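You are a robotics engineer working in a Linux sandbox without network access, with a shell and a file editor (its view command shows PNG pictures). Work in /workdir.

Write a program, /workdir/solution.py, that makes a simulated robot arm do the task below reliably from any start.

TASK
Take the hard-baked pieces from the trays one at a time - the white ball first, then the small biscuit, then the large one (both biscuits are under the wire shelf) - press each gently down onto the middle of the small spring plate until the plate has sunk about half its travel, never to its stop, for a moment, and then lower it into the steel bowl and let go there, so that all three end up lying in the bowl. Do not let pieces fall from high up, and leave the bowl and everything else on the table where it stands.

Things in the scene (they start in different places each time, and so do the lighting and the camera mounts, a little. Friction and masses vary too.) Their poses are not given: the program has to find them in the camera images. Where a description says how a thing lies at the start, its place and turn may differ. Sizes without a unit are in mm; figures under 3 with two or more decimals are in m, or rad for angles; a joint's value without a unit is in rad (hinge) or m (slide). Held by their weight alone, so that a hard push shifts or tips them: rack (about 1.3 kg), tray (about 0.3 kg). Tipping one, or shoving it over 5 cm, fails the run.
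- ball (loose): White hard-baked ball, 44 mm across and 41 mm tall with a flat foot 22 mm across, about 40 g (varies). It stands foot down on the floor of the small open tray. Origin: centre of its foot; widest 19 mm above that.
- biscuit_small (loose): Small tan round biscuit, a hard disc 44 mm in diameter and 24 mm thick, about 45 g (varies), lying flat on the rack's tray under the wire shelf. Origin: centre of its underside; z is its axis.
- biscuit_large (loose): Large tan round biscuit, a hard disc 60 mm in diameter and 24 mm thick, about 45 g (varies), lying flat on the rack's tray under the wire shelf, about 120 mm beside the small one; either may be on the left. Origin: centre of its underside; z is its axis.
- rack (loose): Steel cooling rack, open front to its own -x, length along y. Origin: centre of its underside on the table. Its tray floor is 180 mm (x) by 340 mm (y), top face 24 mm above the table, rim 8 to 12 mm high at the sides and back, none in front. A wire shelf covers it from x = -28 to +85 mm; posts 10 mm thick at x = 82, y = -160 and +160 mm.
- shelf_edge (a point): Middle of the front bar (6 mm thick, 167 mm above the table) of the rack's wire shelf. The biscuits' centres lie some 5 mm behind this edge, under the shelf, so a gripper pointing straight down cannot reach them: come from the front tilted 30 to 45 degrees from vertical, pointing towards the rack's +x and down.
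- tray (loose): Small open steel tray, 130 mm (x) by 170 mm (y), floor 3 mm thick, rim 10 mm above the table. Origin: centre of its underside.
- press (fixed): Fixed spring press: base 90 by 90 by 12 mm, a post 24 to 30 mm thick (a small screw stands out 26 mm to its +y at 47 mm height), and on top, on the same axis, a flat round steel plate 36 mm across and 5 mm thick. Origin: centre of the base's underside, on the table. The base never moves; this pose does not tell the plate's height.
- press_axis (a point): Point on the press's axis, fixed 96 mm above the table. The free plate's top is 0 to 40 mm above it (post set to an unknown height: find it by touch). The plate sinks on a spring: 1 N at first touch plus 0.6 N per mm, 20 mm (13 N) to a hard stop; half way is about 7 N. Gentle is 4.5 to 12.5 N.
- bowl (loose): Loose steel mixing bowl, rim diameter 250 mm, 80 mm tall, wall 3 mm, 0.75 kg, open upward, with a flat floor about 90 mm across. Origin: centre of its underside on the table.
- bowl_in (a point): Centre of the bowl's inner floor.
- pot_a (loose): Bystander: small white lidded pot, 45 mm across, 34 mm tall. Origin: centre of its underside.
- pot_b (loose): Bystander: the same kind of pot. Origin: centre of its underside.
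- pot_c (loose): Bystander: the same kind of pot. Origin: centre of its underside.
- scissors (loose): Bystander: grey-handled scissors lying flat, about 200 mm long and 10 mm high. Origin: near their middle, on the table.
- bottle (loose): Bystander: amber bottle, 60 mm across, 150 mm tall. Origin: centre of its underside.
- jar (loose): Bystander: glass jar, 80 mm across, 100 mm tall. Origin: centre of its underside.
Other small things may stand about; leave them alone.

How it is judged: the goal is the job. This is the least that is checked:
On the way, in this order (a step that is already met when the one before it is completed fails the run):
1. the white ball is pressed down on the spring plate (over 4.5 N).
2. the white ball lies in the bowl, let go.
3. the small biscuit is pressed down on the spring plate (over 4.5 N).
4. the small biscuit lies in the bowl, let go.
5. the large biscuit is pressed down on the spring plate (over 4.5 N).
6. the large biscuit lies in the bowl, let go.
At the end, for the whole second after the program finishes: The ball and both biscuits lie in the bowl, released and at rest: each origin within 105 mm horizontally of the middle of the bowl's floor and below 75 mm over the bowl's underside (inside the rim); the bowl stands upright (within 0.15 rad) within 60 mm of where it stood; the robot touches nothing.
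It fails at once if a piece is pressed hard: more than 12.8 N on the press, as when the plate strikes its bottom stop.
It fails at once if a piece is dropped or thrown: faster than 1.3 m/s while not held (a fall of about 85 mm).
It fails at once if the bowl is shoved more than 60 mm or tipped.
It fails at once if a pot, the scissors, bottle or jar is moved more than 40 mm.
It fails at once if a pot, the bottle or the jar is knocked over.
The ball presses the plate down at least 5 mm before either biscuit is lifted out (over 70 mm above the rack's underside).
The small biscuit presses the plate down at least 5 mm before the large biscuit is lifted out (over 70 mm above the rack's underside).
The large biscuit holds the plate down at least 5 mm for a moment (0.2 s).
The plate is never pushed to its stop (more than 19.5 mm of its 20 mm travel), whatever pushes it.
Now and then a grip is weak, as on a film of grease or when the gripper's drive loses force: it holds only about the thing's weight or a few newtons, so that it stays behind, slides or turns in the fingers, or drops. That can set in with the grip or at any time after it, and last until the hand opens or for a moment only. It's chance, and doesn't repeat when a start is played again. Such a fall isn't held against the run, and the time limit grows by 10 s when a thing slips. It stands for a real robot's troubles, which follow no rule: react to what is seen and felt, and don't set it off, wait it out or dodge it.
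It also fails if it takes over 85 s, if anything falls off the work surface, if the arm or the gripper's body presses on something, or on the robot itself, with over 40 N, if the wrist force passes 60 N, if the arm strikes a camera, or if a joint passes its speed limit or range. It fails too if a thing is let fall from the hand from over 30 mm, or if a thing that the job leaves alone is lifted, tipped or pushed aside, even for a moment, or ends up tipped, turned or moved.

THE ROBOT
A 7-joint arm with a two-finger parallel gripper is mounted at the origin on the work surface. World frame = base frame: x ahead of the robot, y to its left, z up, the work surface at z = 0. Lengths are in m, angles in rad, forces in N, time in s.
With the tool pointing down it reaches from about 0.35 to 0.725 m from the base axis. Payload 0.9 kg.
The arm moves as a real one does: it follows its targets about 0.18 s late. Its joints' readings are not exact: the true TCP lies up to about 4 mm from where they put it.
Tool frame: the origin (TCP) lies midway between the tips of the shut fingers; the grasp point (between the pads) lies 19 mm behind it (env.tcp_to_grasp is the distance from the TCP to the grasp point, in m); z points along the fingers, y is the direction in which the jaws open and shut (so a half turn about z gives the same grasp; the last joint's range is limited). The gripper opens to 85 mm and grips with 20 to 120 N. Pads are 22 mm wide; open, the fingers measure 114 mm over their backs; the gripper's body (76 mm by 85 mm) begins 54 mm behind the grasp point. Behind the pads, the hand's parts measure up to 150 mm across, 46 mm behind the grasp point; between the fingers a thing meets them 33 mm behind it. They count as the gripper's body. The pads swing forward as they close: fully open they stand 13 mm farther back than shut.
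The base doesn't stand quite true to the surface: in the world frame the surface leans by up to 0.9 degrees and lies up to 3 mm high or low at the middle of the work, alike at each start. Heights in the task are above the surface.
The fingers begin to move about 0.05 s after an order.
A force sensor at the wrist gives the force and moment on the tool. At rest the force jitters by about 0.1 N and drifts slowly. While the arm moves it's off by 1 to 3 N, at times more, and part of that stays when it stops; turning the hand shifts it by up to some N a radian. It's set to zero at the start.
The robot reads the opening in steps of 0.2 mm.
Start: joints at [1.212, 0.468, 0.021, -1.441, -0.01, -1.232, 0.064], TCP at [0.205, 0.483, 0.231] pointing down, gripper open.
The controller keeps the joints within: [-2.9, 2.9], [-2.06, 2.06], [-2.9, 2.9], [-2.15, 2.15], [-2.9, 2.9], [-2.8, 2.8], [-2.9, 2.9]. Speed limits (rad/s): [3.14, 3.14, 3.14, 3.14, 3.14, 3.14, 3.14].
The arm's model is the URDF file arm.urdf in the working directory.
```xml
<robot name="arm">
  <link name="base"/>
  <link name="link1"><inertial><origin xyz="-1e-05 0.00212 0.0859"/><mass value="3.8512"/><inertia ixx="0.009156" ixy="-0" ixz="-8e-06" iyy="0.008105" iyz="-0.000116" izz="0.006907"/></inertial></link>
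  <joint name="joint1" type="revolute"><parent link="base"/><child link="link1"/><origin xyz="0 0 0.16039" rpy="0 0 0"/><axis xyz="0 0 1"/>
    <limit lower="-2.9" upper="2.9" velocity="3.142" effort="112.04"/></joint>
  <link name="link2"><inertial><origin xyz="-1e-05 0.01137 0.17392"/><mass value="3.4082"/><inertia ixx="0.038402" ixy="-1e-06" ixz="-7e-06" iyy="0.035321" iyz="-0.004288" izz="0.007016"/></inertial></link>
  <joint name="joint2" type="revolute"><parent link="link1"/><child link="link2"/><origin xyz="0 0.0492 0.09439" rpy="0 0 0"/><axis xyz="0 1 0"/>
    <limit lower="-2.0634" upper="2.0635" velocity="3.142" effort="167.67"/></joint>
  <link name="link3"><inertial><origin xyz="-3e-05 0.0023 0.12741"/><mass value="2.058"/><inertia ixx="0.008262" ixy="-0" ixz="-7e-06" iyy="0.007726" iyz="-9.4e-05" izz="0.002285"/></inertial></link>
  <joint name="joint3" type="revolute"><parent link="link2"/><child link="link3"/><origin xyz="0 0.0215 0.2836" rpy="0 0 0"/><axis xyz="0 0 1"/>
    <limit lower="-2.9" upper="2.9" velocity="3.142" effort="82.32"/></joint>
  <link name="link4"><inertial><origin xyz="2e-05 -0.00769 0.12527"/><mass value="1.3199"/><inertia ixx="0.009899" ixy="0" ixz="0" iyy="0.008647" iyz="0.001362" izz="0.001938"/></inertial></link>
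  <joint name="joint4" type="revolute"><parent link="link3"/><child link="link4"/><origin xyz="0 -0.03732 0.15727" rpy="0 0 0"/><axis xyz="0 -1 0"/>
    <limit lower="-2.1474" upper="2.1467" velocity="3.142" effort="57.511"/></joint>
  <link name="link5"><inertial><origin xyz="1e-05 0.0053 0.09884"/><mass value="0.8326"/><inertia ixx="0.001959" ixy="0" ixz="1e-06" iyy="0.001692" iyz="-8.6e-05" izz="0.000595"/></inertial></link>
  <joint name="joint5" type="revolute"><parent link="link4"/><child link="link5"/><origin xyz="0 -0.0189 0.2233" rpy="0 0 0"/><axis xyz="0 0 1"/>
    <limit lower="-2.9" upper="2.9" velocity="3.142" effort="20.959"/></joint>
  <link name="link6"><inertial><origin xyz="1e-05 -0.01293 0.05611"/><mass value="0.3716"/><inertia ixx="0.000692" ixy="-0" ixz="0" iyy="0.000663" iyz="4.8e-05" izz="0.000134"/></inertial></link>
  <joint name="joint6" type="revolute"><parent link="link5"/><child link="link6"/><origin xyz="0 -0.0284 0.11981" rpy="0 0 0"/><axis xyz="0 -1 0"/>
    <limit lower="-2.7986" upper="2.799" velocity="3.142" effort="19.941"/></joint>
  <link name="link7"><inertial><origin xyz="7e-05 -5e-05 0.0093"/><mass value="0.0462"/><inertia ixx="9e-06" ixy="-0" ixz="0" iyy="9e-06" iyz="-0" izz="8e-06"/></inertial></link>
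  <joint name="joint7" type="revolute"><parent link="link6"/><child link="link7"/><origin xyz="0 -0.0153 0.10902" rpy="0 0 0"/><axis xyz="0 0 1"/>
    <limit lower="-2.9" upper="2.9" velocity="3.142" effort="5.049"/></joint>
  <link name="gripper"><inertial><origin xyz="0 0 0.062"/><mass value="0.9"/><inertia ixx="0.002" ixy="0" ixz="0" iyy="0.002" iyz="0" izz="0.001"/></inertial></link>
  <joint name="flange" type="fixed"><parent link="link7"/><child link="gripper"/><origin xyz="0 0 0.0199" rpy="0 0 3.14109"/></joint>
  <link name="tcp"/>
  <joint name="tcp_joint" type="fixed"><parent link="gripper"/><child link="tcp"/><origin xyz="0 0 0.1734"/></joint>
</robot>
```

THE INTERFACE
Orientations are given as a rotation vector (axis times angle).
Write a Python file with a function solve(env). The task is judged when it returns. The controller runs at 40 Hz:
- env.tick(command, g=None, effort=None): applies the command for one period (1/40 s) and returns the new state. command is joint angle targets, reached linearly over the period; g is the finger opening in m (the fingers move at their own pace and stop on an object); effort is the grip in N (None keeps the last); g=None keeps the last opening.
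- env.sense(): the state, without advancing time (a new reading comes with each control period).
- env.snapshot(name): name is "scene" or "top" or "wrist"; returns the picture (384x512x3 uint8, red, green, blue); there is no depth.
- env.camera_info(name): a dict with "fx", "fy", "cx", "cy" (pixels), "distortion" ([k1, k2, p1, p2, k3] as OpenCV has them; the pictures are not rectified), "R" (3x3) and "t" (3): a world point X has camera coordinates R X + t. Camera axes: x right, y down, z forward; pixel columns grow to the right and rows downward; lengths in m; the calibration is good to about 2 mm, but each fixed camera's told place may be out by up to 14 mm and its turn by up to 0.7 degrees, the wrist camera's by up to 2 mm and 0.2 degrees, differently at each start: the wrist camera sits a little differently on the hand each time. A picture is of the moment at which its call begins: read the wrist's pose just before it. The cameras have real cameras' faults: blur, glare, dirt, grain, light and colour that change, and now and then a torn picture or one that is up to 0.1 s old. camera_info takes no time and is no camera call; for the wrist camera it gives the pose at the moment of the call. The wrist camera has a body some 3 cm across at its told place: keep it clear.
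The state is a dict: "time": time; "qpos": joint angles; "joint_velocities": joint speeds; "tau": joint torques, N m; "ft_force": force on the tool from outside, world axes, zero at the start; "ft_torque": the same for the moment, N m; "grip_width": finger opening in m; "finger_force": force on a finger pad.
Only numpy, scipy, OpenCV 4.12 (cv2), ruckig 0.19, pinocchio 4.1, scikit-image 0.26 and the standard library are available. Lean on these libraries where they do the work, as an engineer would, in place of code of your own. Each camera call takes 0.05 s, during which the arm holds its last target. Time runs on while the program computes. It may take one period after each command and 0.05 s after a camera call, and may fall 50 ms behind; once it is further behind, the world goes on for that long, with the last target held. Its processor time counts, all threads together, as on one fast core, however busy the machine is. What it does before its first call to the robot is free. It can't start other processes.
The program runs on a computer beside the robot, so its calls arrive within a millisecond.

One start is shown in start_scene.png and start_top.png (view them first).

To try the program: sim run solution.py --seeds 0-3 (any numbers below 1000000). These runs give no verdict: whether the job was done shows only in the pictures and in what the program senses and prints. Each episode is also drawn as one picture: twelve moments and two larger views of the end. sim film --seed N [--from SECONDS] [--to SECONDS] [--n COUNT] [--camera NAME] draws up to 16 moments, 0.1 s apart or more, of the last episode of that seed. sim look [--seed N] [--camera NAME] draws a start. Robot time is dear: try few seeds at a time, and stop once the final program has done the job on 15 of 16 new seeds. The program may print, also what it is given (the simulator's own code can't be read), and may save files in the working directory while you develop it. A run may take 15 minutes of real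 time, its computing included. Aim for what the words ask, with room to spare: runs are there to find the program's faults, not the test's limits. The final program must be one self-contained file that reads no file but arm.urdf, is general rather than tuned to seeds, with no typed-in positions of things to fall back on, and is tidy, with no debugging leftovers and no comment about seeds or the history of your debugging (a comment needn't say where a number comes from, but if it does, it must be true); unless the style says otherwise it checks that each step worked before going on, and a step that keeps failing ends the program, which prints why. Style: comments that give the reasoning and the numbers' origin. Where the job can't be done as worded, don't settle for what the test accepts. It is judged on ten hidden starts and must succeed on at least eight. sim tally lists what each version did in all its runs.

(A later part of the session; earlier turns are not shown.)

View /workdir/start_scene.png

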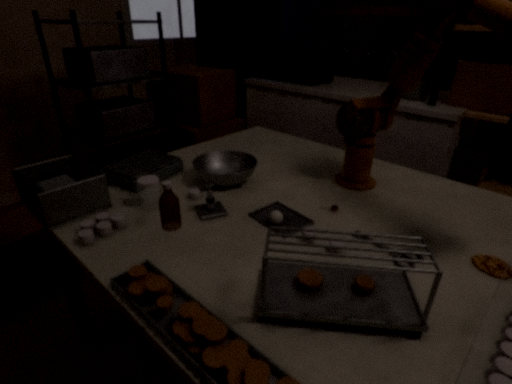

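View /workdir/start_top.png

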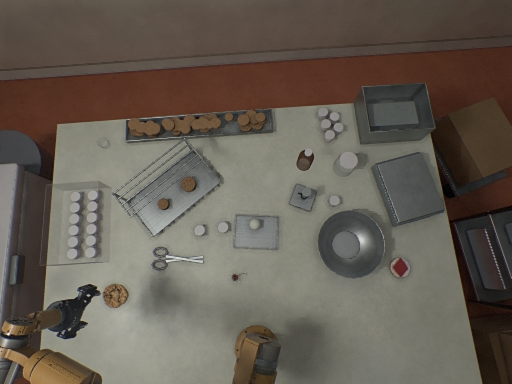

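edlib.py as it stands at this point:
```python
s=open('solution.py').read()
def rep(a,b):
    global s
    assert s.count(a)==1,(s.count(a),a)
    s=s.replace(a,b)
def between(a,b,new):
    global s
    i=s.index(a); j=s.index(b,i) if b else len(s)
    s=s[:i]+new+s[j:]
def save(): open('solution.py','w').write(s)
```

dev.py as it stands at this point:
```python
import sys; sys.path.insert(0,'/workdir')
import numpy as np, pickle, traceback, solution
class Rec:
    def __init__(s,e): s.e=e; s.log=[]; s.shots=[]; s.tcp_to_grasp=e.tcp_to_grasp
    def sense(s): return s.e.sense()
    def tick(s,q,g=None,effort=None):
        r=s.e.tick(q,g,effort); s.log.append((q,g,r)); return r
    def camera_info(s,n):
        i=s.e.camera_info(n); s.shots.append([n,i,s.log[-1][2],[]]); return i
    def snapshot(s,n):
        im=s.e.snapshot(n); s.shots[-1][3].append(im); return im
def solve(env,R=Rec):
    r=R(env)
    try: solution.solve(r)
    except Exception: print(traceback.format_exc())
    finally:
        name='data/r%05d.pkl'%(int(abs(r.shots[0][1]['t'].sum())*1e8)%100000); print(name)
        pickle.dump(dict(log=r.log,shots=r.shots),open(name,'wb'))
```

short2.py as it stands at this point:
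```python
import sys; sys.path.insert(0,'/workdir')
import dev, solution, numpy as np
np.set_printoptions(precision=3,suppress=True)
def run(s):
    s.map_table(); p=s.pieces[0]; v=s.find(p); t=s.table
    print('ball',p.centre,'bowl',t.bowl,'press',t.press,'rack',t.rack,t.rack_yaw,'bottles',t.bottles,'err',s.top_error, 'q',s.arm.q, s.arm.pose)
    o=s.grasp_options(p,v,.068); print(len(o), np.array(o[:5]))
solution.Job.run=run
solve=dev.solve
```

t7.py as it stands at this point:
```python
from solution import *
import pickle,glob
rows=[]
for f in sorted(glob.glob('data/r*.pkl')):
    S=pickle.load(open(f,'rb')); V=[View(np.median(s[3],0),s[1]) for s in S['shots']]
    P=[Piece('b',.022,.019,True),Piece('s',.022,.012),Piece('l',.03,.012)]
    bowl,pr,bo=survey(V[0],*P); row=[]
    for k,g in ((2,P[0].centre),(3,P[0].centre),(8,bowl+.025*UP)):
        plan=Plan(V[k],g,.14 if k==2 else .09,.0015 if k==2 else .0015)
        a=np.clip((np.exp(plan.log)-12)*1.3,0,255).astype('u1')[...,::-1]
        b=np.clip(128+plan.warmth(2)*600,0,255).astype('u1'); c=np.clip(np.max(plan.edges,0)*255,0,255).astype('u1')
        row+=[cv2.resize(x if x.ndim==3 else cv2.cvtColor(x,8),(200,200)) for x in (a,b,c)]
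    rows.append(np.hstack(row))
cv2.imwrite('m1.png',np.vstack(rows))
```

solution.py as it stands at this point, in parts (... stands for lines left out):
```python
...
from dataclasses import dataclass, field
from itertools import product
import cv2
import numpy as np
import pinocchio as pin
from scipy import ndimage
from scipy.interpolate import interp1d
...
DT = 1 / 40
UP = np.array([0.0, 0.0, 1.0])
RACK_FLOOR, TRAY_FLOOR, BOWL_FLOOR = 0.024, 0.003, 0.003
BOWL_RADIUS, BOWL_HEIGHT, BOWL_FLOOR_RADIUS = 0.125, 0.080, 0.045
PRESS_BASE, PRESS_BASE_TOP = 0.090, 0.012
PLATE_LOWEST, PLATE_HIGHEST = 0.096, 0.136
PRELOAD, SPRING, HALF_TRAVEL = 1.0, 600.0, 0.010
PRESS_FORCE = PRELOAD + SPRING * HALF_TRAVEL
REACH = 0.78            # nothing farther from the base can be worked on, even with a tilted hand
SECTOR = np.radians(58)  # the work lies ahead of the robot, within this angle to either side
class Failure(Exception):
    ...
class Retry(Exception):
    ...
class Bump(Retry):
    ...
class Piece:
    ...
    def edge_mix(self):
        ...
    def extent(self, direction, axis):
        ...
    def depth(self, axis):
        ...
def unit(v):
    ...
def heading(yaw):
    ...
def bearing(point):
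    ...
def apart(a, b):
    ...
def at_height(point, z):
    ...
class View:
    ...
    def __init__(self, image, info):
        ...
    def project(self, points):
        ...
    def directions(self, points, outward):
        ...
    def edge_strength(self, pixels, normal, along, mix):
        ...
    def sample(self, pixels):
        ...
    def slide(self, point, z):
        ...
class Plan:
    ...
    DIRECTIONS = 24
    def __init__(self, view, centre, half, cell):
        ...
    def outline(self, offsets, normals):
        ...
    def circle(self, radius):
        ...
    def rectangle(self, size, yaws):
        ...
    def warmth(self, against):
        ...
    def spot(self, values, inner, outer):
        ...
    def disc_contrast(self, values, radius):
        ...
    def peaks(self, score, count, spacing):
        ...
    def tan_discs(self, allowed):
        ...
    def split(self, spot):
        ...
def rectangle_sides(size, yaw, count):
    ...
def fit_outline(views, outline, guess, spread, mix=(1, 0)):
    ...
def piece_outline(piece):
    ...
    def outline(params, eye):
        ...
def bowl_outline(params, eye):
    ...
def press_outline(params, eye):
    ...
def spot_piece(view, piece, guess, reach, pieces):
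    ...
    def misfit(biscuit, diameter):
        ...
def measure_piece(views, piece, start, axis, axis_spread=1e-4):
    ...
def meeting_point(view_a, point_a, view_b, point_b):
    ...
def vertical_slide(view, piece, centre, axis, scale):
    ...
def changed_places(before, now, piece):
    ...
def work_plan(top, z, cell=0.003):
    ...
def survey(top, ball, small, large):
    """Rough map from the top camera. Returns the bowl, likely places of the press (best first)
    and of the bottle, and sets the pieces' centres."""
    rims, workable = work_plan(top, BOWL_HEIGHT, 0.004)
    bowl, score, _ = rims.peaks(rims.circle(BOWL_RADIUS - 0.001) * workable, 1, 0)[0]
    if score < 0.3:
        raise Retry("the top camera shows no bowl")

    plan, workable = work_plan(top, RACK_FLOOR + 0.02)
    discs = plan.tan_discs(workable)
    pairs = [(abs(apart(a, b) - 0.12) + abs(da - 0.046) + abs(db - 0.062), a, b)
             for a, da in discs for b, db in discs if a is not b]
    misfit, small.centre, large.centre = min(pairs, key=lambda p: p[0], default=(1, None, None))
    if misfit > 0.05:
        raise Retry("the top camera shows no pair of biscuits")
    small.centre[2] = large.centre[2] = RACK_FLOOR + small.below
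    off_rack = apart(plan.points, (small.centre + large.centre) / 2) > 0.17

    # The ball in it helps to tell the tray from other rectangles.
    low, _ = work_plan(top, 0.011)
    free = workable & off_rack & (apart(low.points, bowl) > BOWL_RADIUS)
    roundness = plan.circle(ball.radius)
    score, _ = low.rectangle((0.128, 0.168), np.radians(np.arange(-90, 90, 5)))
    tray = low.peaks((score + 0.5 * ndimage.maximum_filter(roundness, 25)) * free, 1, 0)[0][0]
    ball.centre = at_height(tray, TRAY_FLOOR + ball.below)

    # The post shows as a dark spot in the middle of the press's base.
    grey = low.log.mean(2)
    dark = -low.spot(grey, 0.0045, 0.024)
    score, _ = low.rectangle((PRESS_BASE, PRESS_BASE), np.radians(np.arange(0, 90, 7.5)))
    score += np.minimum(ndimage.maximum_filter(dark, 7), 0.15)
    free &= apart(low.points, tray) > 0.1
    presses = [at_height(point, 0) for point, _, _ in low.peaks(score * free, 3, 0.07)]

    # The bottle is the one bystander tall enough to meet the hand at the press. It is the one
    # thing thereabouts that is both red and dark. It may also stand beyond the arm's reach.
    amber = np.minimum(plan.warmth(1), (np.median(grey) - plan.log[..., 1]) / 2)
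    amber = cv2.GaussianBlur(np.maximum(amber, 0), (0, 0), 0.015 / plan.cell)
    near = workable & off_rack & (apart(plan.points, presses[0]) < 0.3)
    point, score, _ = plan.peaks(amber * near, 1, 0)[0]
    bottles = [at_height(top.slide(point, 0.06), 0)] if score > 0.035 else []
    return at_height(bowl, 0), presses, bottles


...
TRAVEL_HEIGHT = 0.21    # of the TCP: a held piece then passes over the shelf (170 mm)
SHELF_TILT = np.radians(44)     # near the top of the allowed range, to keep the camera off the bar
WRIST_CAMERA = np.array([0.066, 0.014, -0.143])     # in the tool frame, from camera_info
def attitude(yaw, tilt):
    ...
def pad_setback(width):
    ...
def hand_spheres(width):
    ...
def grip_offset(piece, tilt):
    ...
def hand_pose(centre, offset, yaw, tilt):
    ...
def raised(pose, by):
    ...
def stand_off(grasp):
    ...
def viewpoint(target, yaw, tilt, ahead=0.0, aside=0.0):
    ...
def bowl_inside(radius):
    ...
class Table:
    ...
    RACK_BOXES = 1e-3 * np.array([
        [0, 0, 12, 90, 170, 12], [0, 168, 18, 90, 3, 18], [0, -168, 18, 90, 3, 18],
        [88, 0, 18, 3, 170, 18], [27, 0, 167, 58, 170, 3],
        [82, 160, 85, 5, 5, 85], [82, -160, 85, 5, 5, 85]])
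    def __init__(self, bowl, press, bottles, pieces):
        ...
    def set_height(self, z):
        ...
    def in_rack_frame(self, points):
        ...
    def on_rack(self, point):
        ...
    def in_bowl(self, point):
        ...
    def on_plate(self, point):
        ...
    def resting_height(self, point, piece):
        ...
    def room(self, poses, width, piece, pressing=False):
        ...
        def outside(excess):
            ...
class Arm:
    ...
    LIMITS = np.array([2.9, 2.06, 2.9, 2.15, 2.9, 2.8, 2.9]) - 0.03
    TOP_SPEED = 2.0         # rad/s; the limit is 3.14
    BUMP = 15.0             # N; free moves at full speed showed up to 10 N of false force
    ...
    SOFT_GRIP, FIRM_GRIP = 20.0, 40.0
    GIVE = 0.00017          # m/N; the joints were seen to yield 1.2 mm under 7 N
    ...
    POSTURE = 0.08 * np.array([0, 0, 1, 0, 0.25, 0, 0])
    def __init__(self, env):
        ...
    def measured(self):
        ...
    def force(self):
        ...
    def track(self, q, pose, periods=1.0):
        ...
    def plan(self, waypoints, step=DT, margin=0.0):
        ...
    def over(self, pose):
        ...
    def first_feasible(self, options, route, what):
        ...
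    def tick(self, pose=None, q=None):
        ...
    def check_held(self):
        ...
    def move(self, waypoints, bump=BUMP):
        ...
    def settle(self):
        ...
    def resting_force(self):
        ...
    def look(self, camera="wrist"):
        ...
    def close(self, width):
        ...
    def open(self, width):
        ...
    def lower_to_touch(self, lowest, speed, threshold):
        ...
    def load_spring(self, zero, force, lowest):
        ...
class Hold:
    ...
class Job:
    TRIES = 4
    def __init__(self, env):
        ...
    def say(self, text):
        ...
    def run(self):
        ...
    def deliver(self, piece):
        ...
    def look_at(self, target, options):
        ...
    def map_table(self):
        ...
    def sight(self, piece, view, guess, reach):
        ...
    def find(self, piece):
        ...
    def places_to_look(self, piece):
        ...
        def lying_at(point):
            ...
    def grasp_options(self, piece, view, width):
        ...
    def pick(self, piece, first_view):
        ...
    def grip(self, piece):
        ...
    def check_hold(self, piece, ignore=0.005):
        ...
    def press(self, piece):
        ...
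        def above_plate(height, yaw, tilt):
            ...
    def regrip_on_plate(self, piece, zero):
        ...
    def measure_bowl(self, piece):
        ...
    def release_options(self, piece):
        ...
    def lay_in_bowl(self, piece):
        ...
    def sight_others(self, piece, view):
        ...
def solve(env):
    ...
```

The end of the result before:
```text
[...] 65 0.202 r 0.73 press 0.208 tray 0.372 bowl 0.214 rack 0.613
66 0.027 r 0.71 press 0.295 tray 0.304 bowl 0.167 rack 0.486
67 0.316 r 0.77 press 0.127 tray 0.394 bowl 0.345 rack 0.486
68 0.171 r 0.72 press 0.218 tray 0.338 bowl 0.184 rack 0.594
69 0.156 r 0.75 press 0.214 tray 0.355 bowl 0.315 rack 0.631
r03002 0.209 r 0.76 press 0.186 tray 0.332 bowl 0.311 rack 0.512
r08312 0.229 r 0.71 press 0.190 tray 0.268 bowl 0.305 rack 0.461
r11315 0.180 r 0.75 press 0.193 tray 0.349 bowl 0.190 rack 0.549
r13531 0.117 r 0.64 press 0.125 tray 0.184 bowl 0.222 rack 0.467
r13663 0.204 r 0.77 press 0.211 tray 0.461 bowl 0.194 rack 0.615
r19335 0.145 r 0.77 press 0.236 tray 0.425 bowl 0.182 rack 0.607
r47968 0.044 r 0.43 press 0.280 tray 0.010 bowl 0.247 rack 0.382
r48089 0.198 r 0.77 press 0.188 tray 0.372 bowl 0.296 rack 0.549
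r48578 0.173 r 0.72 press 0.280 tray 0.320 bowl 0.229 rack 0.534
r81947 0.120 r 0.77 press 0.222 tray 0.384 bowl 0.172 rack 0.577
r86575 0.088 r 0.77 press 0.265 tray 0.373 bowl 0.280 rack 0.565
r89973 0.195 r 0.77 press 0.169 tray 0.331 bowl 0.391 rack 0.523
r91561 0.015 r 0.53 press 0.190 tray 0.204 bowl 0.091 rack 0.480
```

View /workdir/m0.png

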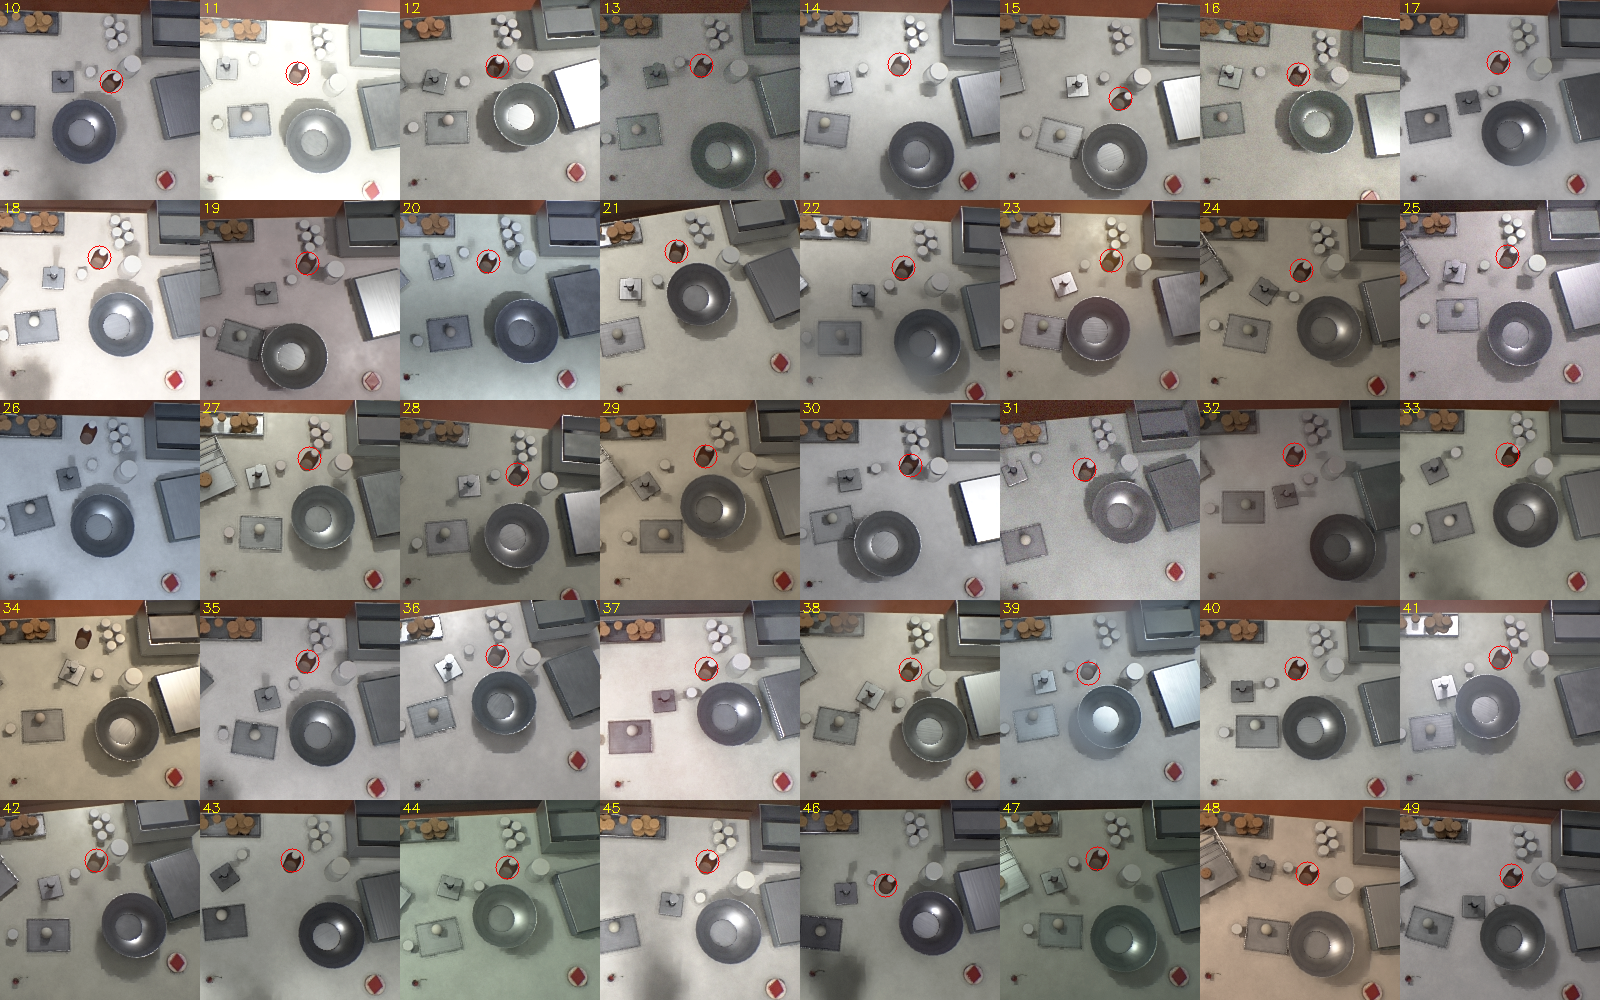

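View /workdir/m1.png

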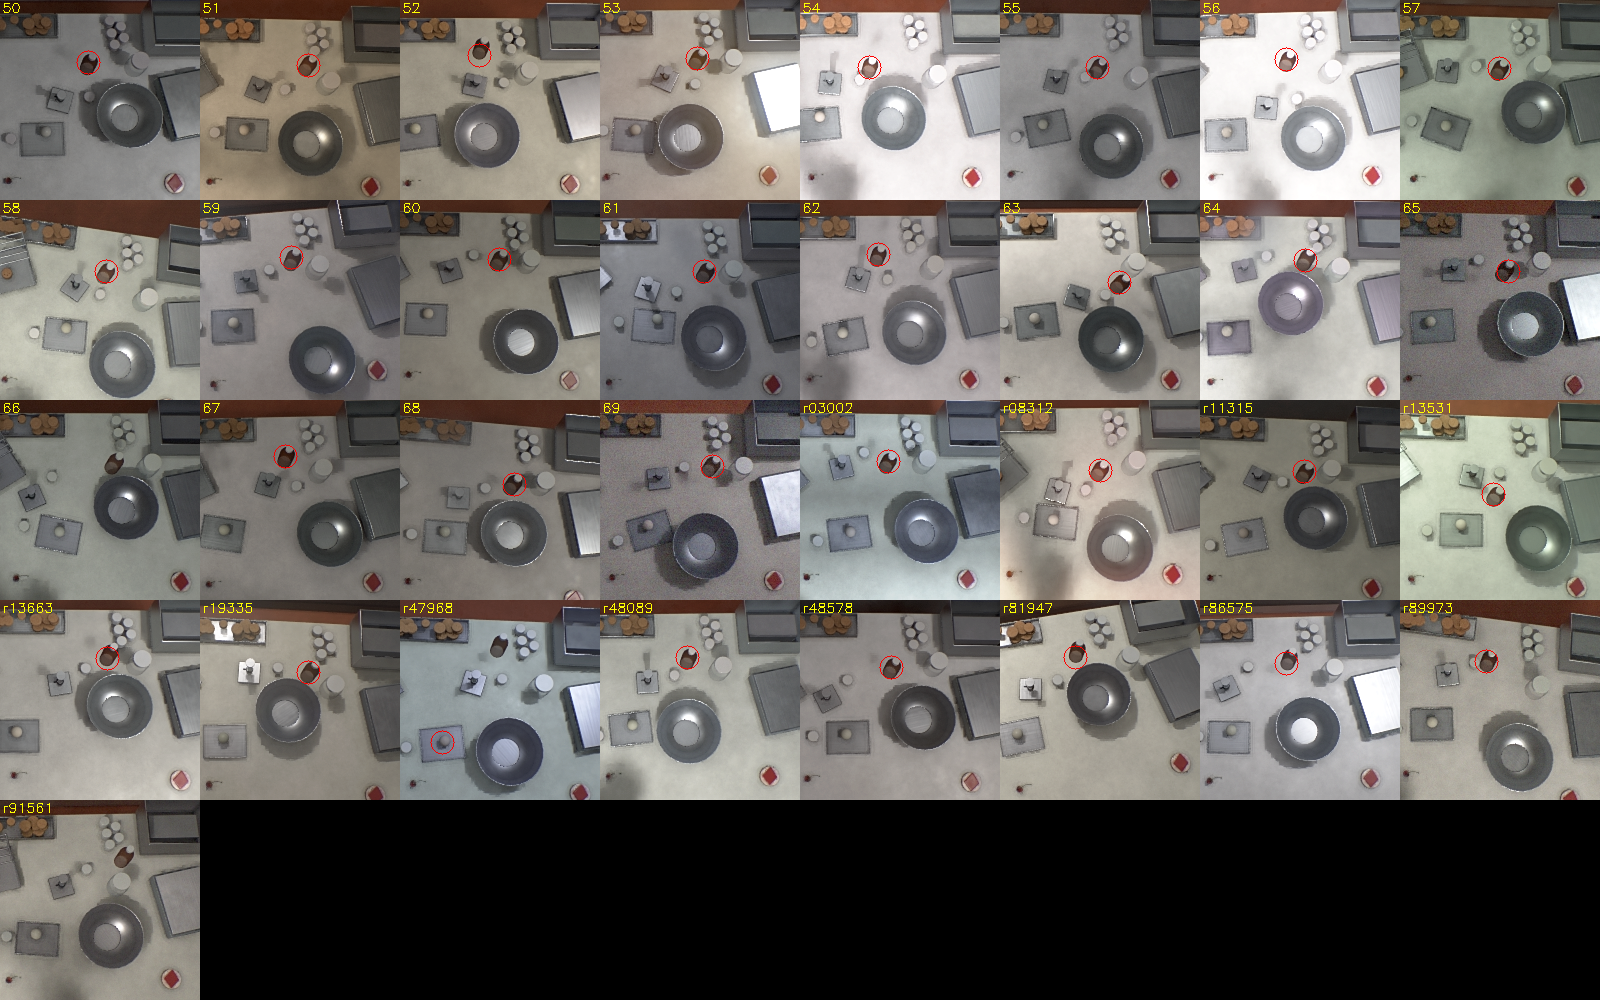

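```bash
cd /workdir && cp solution.py prev.py && python - <<'E'
from edlib import *
rep("""    # thing thereabouts that is both red and dark. It may also stand beyond the arm's reach.
""","""    # thing thereabouts that is both red and dark. It may also stand beyond the arm's reach, and
    # then a warm shadow must not be taken for it: it cannot be on the tray, bowl or press.
""")
rep("""    near = workable & off_rack & (apart(plan.points, presses[0]) < 0.3)
    point, score, _ = plan.peaks(amber * near, 1, 0)[0]
""","""    from_press = apart(plan.points, presses[0])
    point, score, _ = plan.peaks(amber * (free & (from_press > 0.07) & (from_press < 0.3)), 1, 0)[0]
"""); save()
E
awk 'length>100' solution.py
cat > t13.py <<'E'
import solution as N, prev as O, pickle,glob,numpy as np
T=pickle.load(open('tops.pkl','rb'))
for f in sorted(glob.glob('data/r*.pkl')):
    s=pickle.load(open(f,'rb'))['shots'][0]; T[f[5:11]]=(np.median(s[3],0),s[1])
same=0
for s,v in T.items():
    r=[M.survey(M.View(*v),M.Piece('b',.022,.019,True),M.Piece('s',.022,.012),M.Piece('l',.03,.012))[2] for M in (O,N)]
    if len(r[0])==len(r[1]) and np.allclose(r[0],r[1]): same+=1
    else: print(s,r)
print(same,len(T))
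E
python t13.py; md5sum solution.py; sim run solution.py --seeds 400
```

```text
r47968 [[array([ 0.42322207, -0.04209091,  0.        ])], []]
72 73
34f917dfeac0b0228938f32356ef8a33  solution.py
seed 400: ran (52.82 s, 0.14 s of it while the program computed)
  peaks (forces smoothed over 0.04 s; joint_speed as a share of its limit): {'wrist_N': 10.55, 'joint_speed': 0.59}
  printed:
      8.5 s  picked up the ball
     12.2 s  pressed the ball with 7.1 N; the plate stands at 130 mm
     19.5 s  the ball lies in the bowl
     26.3 s  picked up the small biscuit
     30.0 s  pressed the small biscuit with 6.9 N; the plate stands at 133 mm
     35.5 s  the small biscuit lies in the bowl
     42.4 s  picked up the large biscuit
     46.1 s  pressed the large biscuit with 6.7 N; the plate stands at 137 mm
     51.4 s  the large biscuit lies in the bowl
     51.4 s  all three pieces were pressed and lie in the bowl
seed 400 drawn, picture: /workdir/pics/film_40_400.png
1 run
```

```bash
cd /workdir && sim run solution.py --seeds 500-503
```

```text
seed 500: ran (55.9 s, 0.2 s of it while the program computed)
  peaks (forces smoothed over 0.04 s; joint_speed as a share of its limit): {'wrist_N': 12.86, 'joint_speed': 0.56}
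  printed:
      8.5 s  picked up the ball
     13.0 s  pressed the ball with 6.8 N; the plate stands at 112 mm
     20.6 s  the ball lies in the bowl
     27.4 s  picked up the small biscuit
     31.1 s  pressed the small biscuit with 6.5 N; the plate stands at 110 mm
     37.4 s  the small biscuit lies in the bowl
     44.5 s  picked up the large biscuit
     48.1 s  pressed the large biscuit with 6.5 N; the plate stands at 112 mm
     54.5 s  the large biscuit lies in the bowl
     54.5 s  all three pieces were pressed and lie in the bowl
seed 501: ran (54.6 s, 0.23 s of it while the program computed)
  peaks (forces smoothed over 0.04 s; joint_speed as a share of its limit): {'wrist_N': 11.22, 'joint_speed': 0.59}
  printed:
      8.4 s  picked up the ball
     12.5 s  pressed the ball with 6.9 N; the plate stands at 118 mm
     19.6 s  the ball lies in the bowl
     25.0 s  the grip on the small biscuit is slack
     27.0 s  picked up the small biscuit
     30.7 s  pressed the small biscuit with 7.1 N; the plate stands at 117 mm
     36.6 s  the small biscuit lies in the bowl
     43.4 s  picked up the large biscuit
     47.0 s  pressed the large biscuit with 7.1 N; the plate stands at 116 mm
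     53.1 s  the large biscuit lies in the bowl
     53.1 s  all three pieces were pressed and lie in the bowl
seed 502: ran (54.87 s, 0.24 s of it while the program computed)
  peaks (forces smoothed over 0.04 s; joint_speed as a share of its limit): {'wrist_N': 9.51, 'joint_speed': 0.56}
  printed:
      8.5 s  picked up the ball
     13.2 s  pressed the ball with 7.1 N; the plate stands at 105 mm
     20.3 s  the ball lies in the bowl
     27.3 s  picked up the small biscuit
     31.2 s  pressed the small biscuit with 6.7 N; the plate stands at 108 mm
     36.7 s  the small biscuit lies in the bowl
     43.5 s  picked up the large biscuit
     47.4 s  pressed the large biscuit with 6.8 N; the plate stands at 105 mm
     53.4 s  the large biscuit lies in the bowl
     53.4 s  all three pieces were pressed and lie in the bowl
seed 503: ran (53.45 s, 0.2 s of it while the program computed)
  peaks (forces smoothed over 0.04 s; joint_speed as a share of its limit): {'wrist_N': 10.24, 'joint_speed': 0.56}
  printed:
      8.3 s  picked up the ball
     12.1 s  pressed the ball with 6.7 N; the plate stands at 124 mm
     19.5 s  the ball lies in the bowl
     26.3 s  picked up the small biscuit
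     29.9 s  pressed the small biscuit with 6.6 N; the plate stands at 126 mm
     35.5 s  the small biscuit lies in the bowl
     42.4 s  picked up the large biscuit
     46.2 s  pressed the large biscuit with 6.5 N; the plate stands at 128 mm
     52.0 s  the large biscuit lies in the bowl
     52.0 s  all three pieces were pressed and lie in the bowl
seed 500 drawn, picture: /workdir/pics/film_44_500.png
seed 501 drawn, picture: /workdir/pics/film_44_501.png
seed 502 drawn, picture: /workdir/pics/film_44_502.png
seed 503 drawn, picture: /workdir/pics/film_44_503.png
4 run
```

```bash
cd /workdir && sim run solution.py --seeds 504-507
```

```text
seed 504: ran (53.85 s, 0.23 s of it while the program computed)
  peaks (forces smoothed over 0.04 s; joint_speed as a share of its limit): {'wrist_N': 8.03, 'joint_speed': 0.58}
  printed:
      8.4 s  picked up the ball
     13.0 s  pressed the ball with 7.1 N; the plate stands at 108 mm
     20.1 s  the ball lies in the bowl
     26.6 s  picked up the small biscuit
     30.3 s  pressed the small biscuit with 6.6 N; the plate stands at 108 mm
     35.8 s  the small biscuit lies in the bowl
     42.9 s  picked up the large biscuit
     46.8 s  pressed the large biscuit with 6.8 N; the plate stands at 107 mm
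     52.4 s  the large biscuit lies in the bowl
     52.4 s  all three pieces were pressed and lie in the bowl
seed 505: ran (53.49 s, 0.17 s of it while the program computed)
  peaks (forces smoothed over 0.04 s; joint_speed as a share of its limit): {'wrist_N': 12.74, 'joint_speed': 0.59}
  printed:
      8.5 s  picked up the ball
     12.1 s  pressed the ball with 6.9 N; the plate stands at 131 mm
     19.3 s  the ball lies in the bowl
     26.3 s  picked up the small biscuit
     30.1 s  pressed the small biscuit with 6.9 N; the plate stands at 133 mm
     35.7 s  the small biscuit lies in the bowl
     42.6 s  picked up the large biscuit
     46.3 s  pressed the large biscuit with 6.9 N; the plate stands at 131 mm
     52.0 s  the large biscuit lies in the bowl
     52.0 s  all three pieces were pressed and lie in the bowl
seed 506: ran (48.53 s, 0.23 s of it while the program computed)
  peaks (forces smoothed over 0.04 s; joint_speed as a share of its limit): {'wrist_N': 10.58, 'joint_speed': 0.54}
  printed:
      8.4 s  picked up the ball
     13.2 s  pressed the ball with 6.9 N; the plate stands at 105 mm
     20.2 s  ball: it is not seen in the bowl
     29.4 s  ball: it is nowhere to be seen
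     38.5 s  ball: it is nowhere to be seen
     47.1 s  ball: it is nowhere to be seen
    Stopped: the ball failed 4 times
seed 507: ran (52.53 s, 0.23 s of it while the program computed)
  peaks (forces smoothed over 0.04 s; joint_speed as a share of its limit): {'wrist_N': 10.62, 'joint_speed': 0.56}
  printed:
      8.4 s  picked up the ball
     12.0 s  pressed the ball with 6.8 N; the plate stands at 133 mm
     19.1 s  the ball lies in the bowl
     25.8 s  picked up the small biscuit
     29.4 s  pressed the small biscuit with 6.8 N; the plate stands at 132 mm
     35.1 s  the small biscuit lies in the bowl
     41.8 s  picked up the large biscuit
     45.5 s  pressed the large biscuit with 6.7 N; the plate stands at 133 mm
     51.1 s  the large biscuit lies in the bowl
     51.1 s  all three pieces were pressed and lie in the bowl
seed 504 drawn, picture: /workdir/pics/film_48_504.png
seed 505 drawn, picture: /workdir/pics/film_48_505.png
seed 506 drawn, picture: /workdir/pics/film_48_506.png
seed 507 drawn, picture: /workdir/pics/film_48_507.png
4 run
```

View /workdir/pics/film_48_506.png

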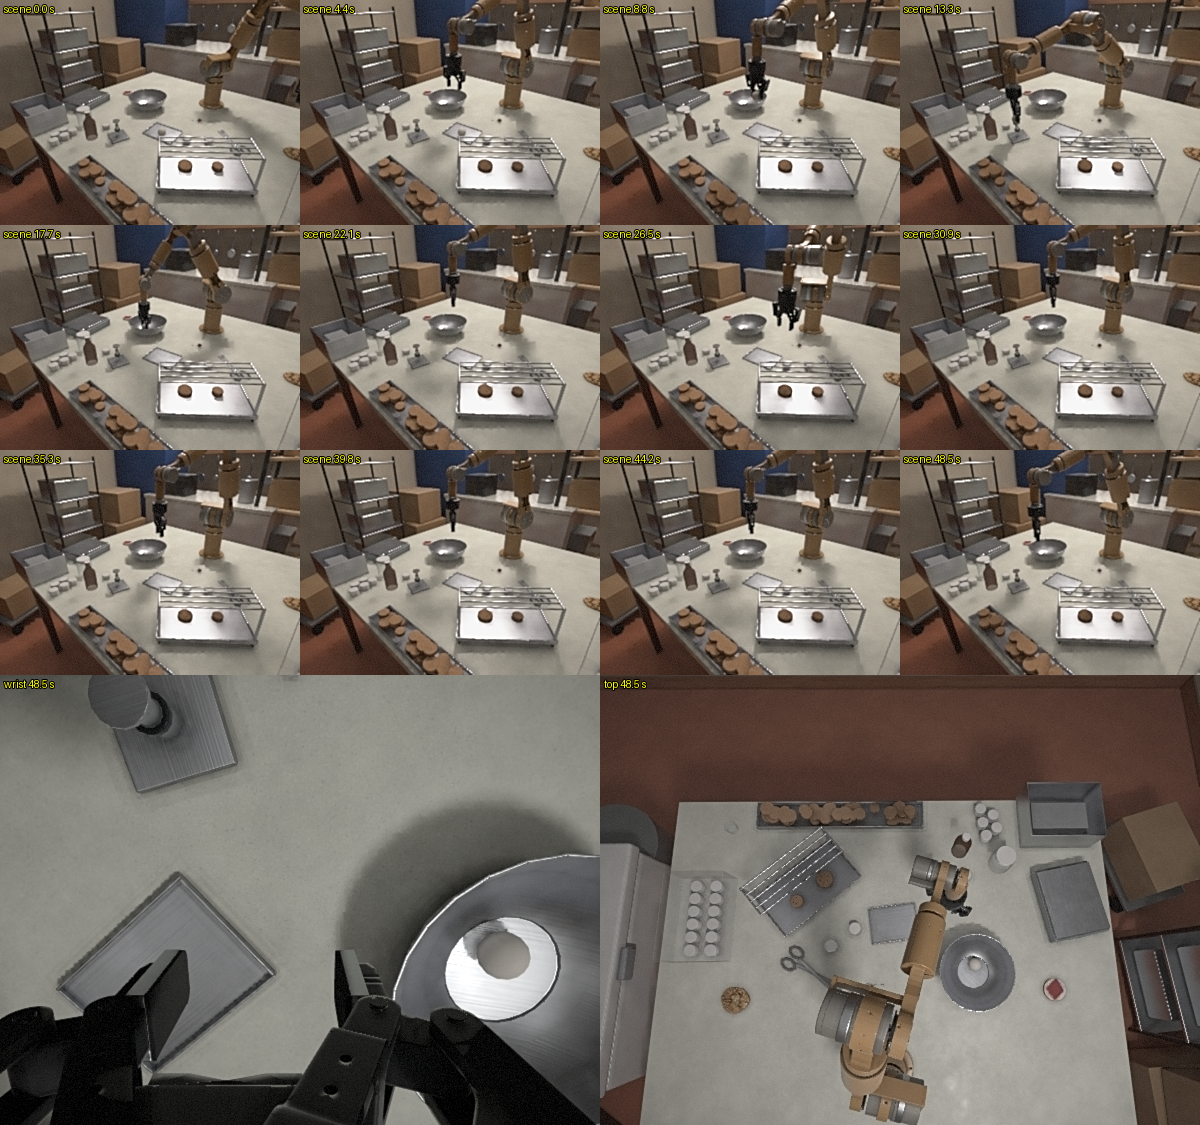

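```bash
cd /workdir && cat > short2.py <<'E'
import sys; sys.path.insert(0,'/workdir')
import dev, solution, numpy as np
def run(s):
    s.map_table(); s.TRIES=2; s.deliver(s.pieces[0])
solution.Job.run=run
solve=dev.solve
E
sim run short2.py --seeds 506
```

```text
seed 506: ran (30.84 s, 0.17 s of it while the program computed)
  peaks (forces smoothed over 0.04 s; joint_speed as a share of its limit): {'wrist_N': 10.46, 'joint_speed': 0.54}
  printed:
      8.4 s  picked up the ball
     13.2 s  pressed the ball with 6.9 N; the plate stands at 101 mm
     20.6 s  ball: it is not seen in the bowl
     29.4 s  ball: it is nowhere to be seen
    Stopped: the ball failed 2 times
    data/r58352.pkl
seed 506 drawn, picture: /workdir/pics/film_49_506.png
1 run
```

```bash
cd /workdir && cat > t14.py <<'E'
from solution import *
import pickle,glob
np.set_printoptions(precision=3,suppress=True,linewidth=200)
S=pickle.load(open('data/r58352.pkl','rb')); V=[View(np.median(s[3],0),s[1]) for s in S['shots']]
b=Piece('b',.022,.019,True); P=[b,Piece('s',.022,.012),Piece('l',.03,.012)]
bowl,pr,bo=survey(V[0],*P); ims=[]
for k,s in enumerate(S['shots']):
    if k<7 or s[0]!='wrist': continue
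    g=bowl+.025*UP
    plan=Plan(V[k],g,.12,.0015); near=apart(plan.points,g)<.07; w=plan.warmth(2)
    bis=ndimage.binary_dilation(ndimage.binary_opening(w>.28,iterations=4),iterations=2)
    c=plan.circle(.022); wa=5*np.clip(plan.disc_contrast(w*~bis,.022),-.1,.1)
    rough=8*ndimage.uniform_filter(np.abs(plan.spot(plan.log.mean(2),.0015,.003)),19)
    for sc in (c+wa,c+wa-rough):
      for p,v,i in plan.peaks(sc*(near&~bis),2,.007): print(k,p,'%.2f c %.2f w %.2f r %.2f'%(v,c[i],wa[i],rough[i]),measure_piece([V[k]],b,p,UP)[2:])
    ims.append(np.median(s[3],0).astype(np.uint8)[...,::-1])
while len(ims)%3: ims.append(ims[0]*0)
cv2.imwrite('m0.png',np.vstack([np.hstack(ims[i:i+3]) for i in range(0,len(ims),3)]))
E
python t14.py
```

View /workdir/m0.png

```text
7 [ 0.277 -0.227  0.025] 0.41 c 0.20 w 0.21 r 0.05 (np.float64(1.0092573703816443), np.float64(0.7916666666666666))
7 [ 0.253 -0.24   0.025] 0.40 c 0.16 w 0.23 r 0.12 (np.float64(0.9970893831343517), np.float64(0.6041666666666666))
7 [ 0.277 -0.227  0.025] 0.36 c 0.20 w 0.21 r 0.05 (np.float64(1.0092573703816443), np.float64(0.7916666666666666))
7 [ 0.286 -0.221  0.025] 0.34 c 0.16 w 0.23 r 0.05 (np.float64(0.9491808448291692), np.float64(0.6666666666666666))
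8 [ 0.341 -0.291  0.025] 0.37 c 0.27 w 0.10 r 0.15 (np.float64(0.9069114489431339), np.float64(0.5208333333333334))
8 [ 0.239 -0.303  0.025] 0.31 c 0.32 w -0.01 r 0.54 (np.float64(0.9636255380284307), np.float64(0.6458333333333334))
8 [ 0.34  -0.291  0.025] 0.24 c 0.26 w 0.11 r 0.13 (np.float64(0.9085141985569978), np.float64(0.5208333333333334))
8 [ 0.329 -0.291  0.025] 0.24 c 0.21 w 0.05 r 0.02 (np.float64(0.945867918672478), np.float64(0.5625))
9 [ 0.34  -0.29   0.025] 0.52 c 0.34 w 0.18 r 0.14 (np.float64(1.0171353262879597), np.float64(0.375))
9 [ 0.331 -0.293  0.025] 0.41 c 0.24 w 0.17 r 0.04 (np.float64(0.9496008311790071), np.float64(0.75))
9 [ 0.338 -0.291  0.025] 0.40 c 0.32 w 0.19 r 0.12 (np.float64(1.0283274366947242), np.float64(0.3541666666666667))
9 [ 0.331 -0.293  0.025] 0.38 c 0.24 w 0.17 r 0.04 (np.float64(0.9496008311790071), np.float64(0.75))
11 [ 0.341 -0.29   0.025] 0.47 c 0.28 w 0.19 r 0.10 (np.float64(1.0025131197862636), np.float64(0.3958333333333333))
11 [ 0.331 -0.293  0.025] 0.41 c 0.21 w 0.20 r 0.03 (np.float64(0.9315966158945284), np.float64(0.8125))
11 [ 0.331 -0.293  0.025] 0.38 c 0.21 w 0.20 r 0.03 (np.float64(0.9315966158945284), np.float64(0.8125))
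11 [ 0.341 -0.29   0.025] 0.37 c 0.28 w 0.19 r 0.10 (np.float64(1.0025131197862636), np.float64(0.3958333333333333))
12 [ 0.341 -0.272  0.025] 0.69 c 0.19 w 0.50 r 0.55 (np.float64(0.9387345801662719), np.float64(0.7916666666666666))
12 [ 0.34  -0.264  0.025] 0.67 c 0.20 w 0.47 r 0.57 (np.float64(0.8901882123948835), np.float64(0.5))
12 [ 0.308 -0.357  0.025] 0.34 c 0.18 w 0.25 r 0.10 (np.float64(1.023027367491056), np.float64(0.6666666666666666))
12 [ 0.314 -0.353  0.025] 0.25 c 0.15 w 0.18 r 0.08 (np.float64(1.0745531598926232), np.float64(0.6458333333333334))
13 [ 0.331 -0.294  0.025] 0.51 c 0.28 w 0.24 r 0.03 (np.float64(0.9313294869037079), np.float64(0.8333333333333334))
13 [ 0.341 -0.291  0.025] 0.41 c 0.22 w 0.19 r 0.11 (np.float64(0.9969951099316109), np.float64(0.3958333333333333))
13 [ 0.331 -0.294  0.025] 0.48 c 0.28 w 0.24 r 0.03 (np.float64(0.9313294869037079), np.float64(0.8333333333333334))
13 [ 0.338 -0.291  0.025] 0.33 c 0.18 w 0.22 r 0.08 (np.float64(1.0265944879591877), np.float64(0.4375))
```

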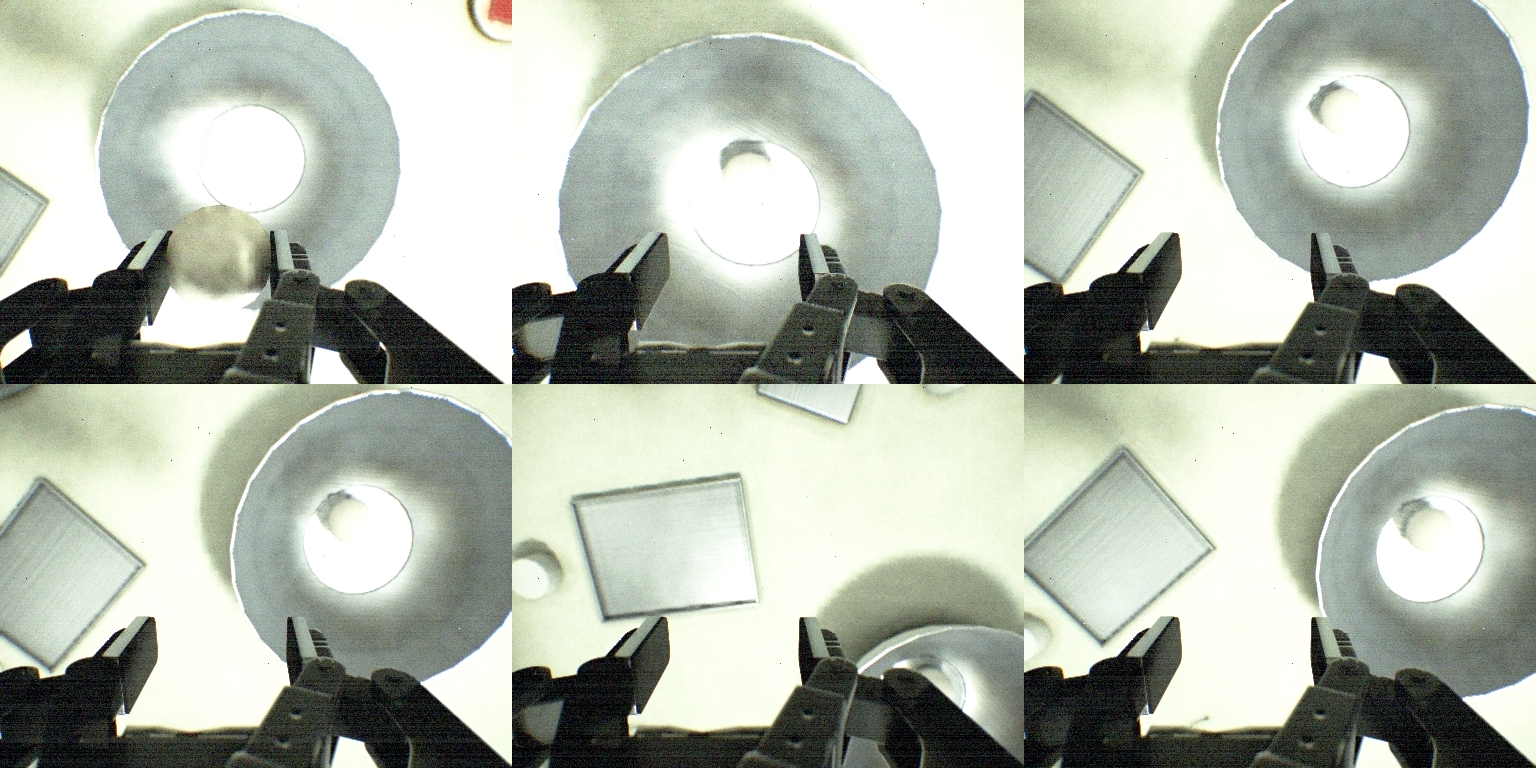

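```bash
cd /workdir && cat > t15.py <<'E'
from solution import *
import pickle,glob
np.set_printoptions(precision=2,suppress=True,linewidth=200)
b=Piece('b',.022,.019,True)
def det(v,g,reach=.055):
    plan=Plan(v,g,reach+.05,.0015); near=apart(plan.points,g)<reach; w=plan.warmth(2)
    bis=ndimage.binary_dilation(ndimage.binary_opening(w>.28,iterations=4),iterations=2)
    sc=plan.circle(.022)+5*np.clip(plan.disc_contrast(w*~bis,.022),-.1,.1)-8*ndimage.uniform_filter(np.abs(plan.spot(plan.log.mean(2),.0015,.003)),19)
    p,s,_=plan.peaks(sc*(near&~bis),1,0)[0]; c,_,k,sh=measure_piece([v],b,p,UP)
    return c,s,k,sh,plan
rows=[]
for f in sorted(glob.glob('data/r*.pkl')):
    S=pickle.load(open(f,'rb')); I=[np.median(s[3],0) for s in S['shots'][:4]]
    if len(I)<4: continue
    P=[b,Piece('s',.022,.012),Piece('l',.03,.012)]; survey(View(I[0],S['shots'][0][1]),*P); g=b.centre.copy()
    for k in (2,3):
        info=S['shots'][k][1]; c0,s0,_,_,plan=det(View(I[k],info),g,.07)
        d=apart(plan.points,c0); lum=np.exp(plan.log.mean(2))-12; ball=np.median(lum[d<.018]); bg=np.median(lum[(d>.026)&(d<.04)])
        line=[]
        for lvl in (230,255,290):
            c,s,sc,sh,_=det(View(np.clip(I[k]*lvl/ball,0,255),info),c0); line+=[apart(c,c0)*1e3,s,sc,sh]
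        print(f[5:11],k,'bg/ball %.2f'%(bg/ball),np.array(line))
E
python t15.py
```

```text
r03002 2 bg/ball 1.60 [0.92 0.69 0.93 0.67 1.7  0.6  0.93 0.6  1.87 0.54 0.92 0.52]
r03002 3 bg/ball 0.98 [0.26 0.65 1.   0.88 0.4  0.54 1.01 0.73 0.6  0.46 0.98 0.52]
r08312 2 bg/ball 0.75 [0.06 1.09 0.99 1.   0.18 0.92 0.99 1.   0.51 0.74 1.   1.  ]
r08312 3 bg/ball 0.96 [0.01 0.75 0.99 0.98 0.2  0.56 0.99 0.79 0.12 0.37 0.99 0.69]
r11315 2 bg/ball 0.95 [0.01 1.09 0.97 1.   0.13 1.07 0.98 1.   0.85 0.81 1.   0.94]
r11315 3 bg/ball 1.58 [13.27  0.94  0.91  0.56 13.13  0.85  0.89  0.54 10.06  0.46  0.84  0.44]
r13531 2 bg/ball 0.60 [0.05 1.21 0.99 1.   0.03 1.08 0.98 1.   0.15 1.   0.99 1.  ]
r13531 3 bg/ball 0.71 [0.02 0.95 1.   0.98 0.03 0.86 1.   0.98 0.32 0.78 1.   0.98]
r13663 2 bg/ball 0.70 [0.04 1.13 0.97 1.   0.02 1.   0.98 1.   0.44 0.64 0.99 1.  ]
r13663 3 bg/ball 0.90 [14.52  0.69  0.95  0.81 14.67  0.69  0.95  0.75 16.61  0.7   0.89  0.69]
r19335 2 bg/ball 0.89 [ 0.17  0.86  0.98  0.98 18.2   0.75  0.91  0.75 19.8   0.81  0.86  0.73]
r19335 3 bg/ball 0.92 [0.01 0.8  0.98 1.   0.13 0.59 0.98 1.   2.4  0.58 1.06 0.58]
r48089 2 bg/ball 0.82 [0.06 1.04 0.97 1.   0.05 1.06 0.97 1.   0.31 1.09 0.98 0.98]
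r48089 3 bg/ball 0.92 [0.03 0.75 0.98 1.   0.12 0.74 0.99 1.   0.29 0.66 0.99 0.79]
r48578 2 bg/ball 1.52 [2.47 0.96 0.96 0.79 5.95 0.83 0.97 0.6  6.61 0.67 0.94 0.48]
r48578 3 bg/ball 1.04 [ 0.7   0.66  1.02  0.88 12.3   0.59  0.91  0.56 12.96  0.51  0.9   0.52]
r58352 2 bg/ball 0.82 [0.03 1.02 0.98 1.   0.05 0.91 0.98 1.   0.48 0.73 0.99 1.  ]
r58352 3 bg/ball 1.12 [ 0.46  0.75  0.98  0.98  0.41  0.58  0.98  0.71 16.35  0.54  0.94  0.6 ]
r81947 2 bg/ball 0.87 [ 0.54  0.78  1.    0.98 19.95  0.87  0.91  0.79 19.43  0.86  0.93  0.56]
r81947 3 bg/ball 0.78 [ 0.02  0.86  0.99  1.    0.24  0.58  1.    1.   42.25  0.34  1.03  0.52]
r86575 2 bg/ball 1.15 [ 0.55  0.47  0.95  0.79 20.07  0.65  0.94  0.71 20.52  0.46  0.89  0.6 ]
r86575 3 bg/ball 0.73 [0.01 1.   0.99 1.   0.15 0.82 0.99 1.   0.3  0.67 0.99 1.  ]
r89973 2 bg/ball 0.71 [0.04 1.06 0.98 1.   0.14 0.84 0.99 1.   0.3  0.64 0.99 1.  ]
r89973 3 bg/ball 0.91 [ 0.16  0.64  1.    0.88  0.25  0.48  1.01  0.79 20.43  0.52  0.96  0.56]
r91561 2 bg/ball 0.95 [0.47 0.68 1.   0.9  0.59 0.58 1.   0.75 0.12 0.55 0.99 0.54]
r91561 3 bg/ball 1.09 [ 0.27  0.46  0.98  0.79  0.27  0.35  0.97  0.67 20.15  0.32  0.93  0.52]
```

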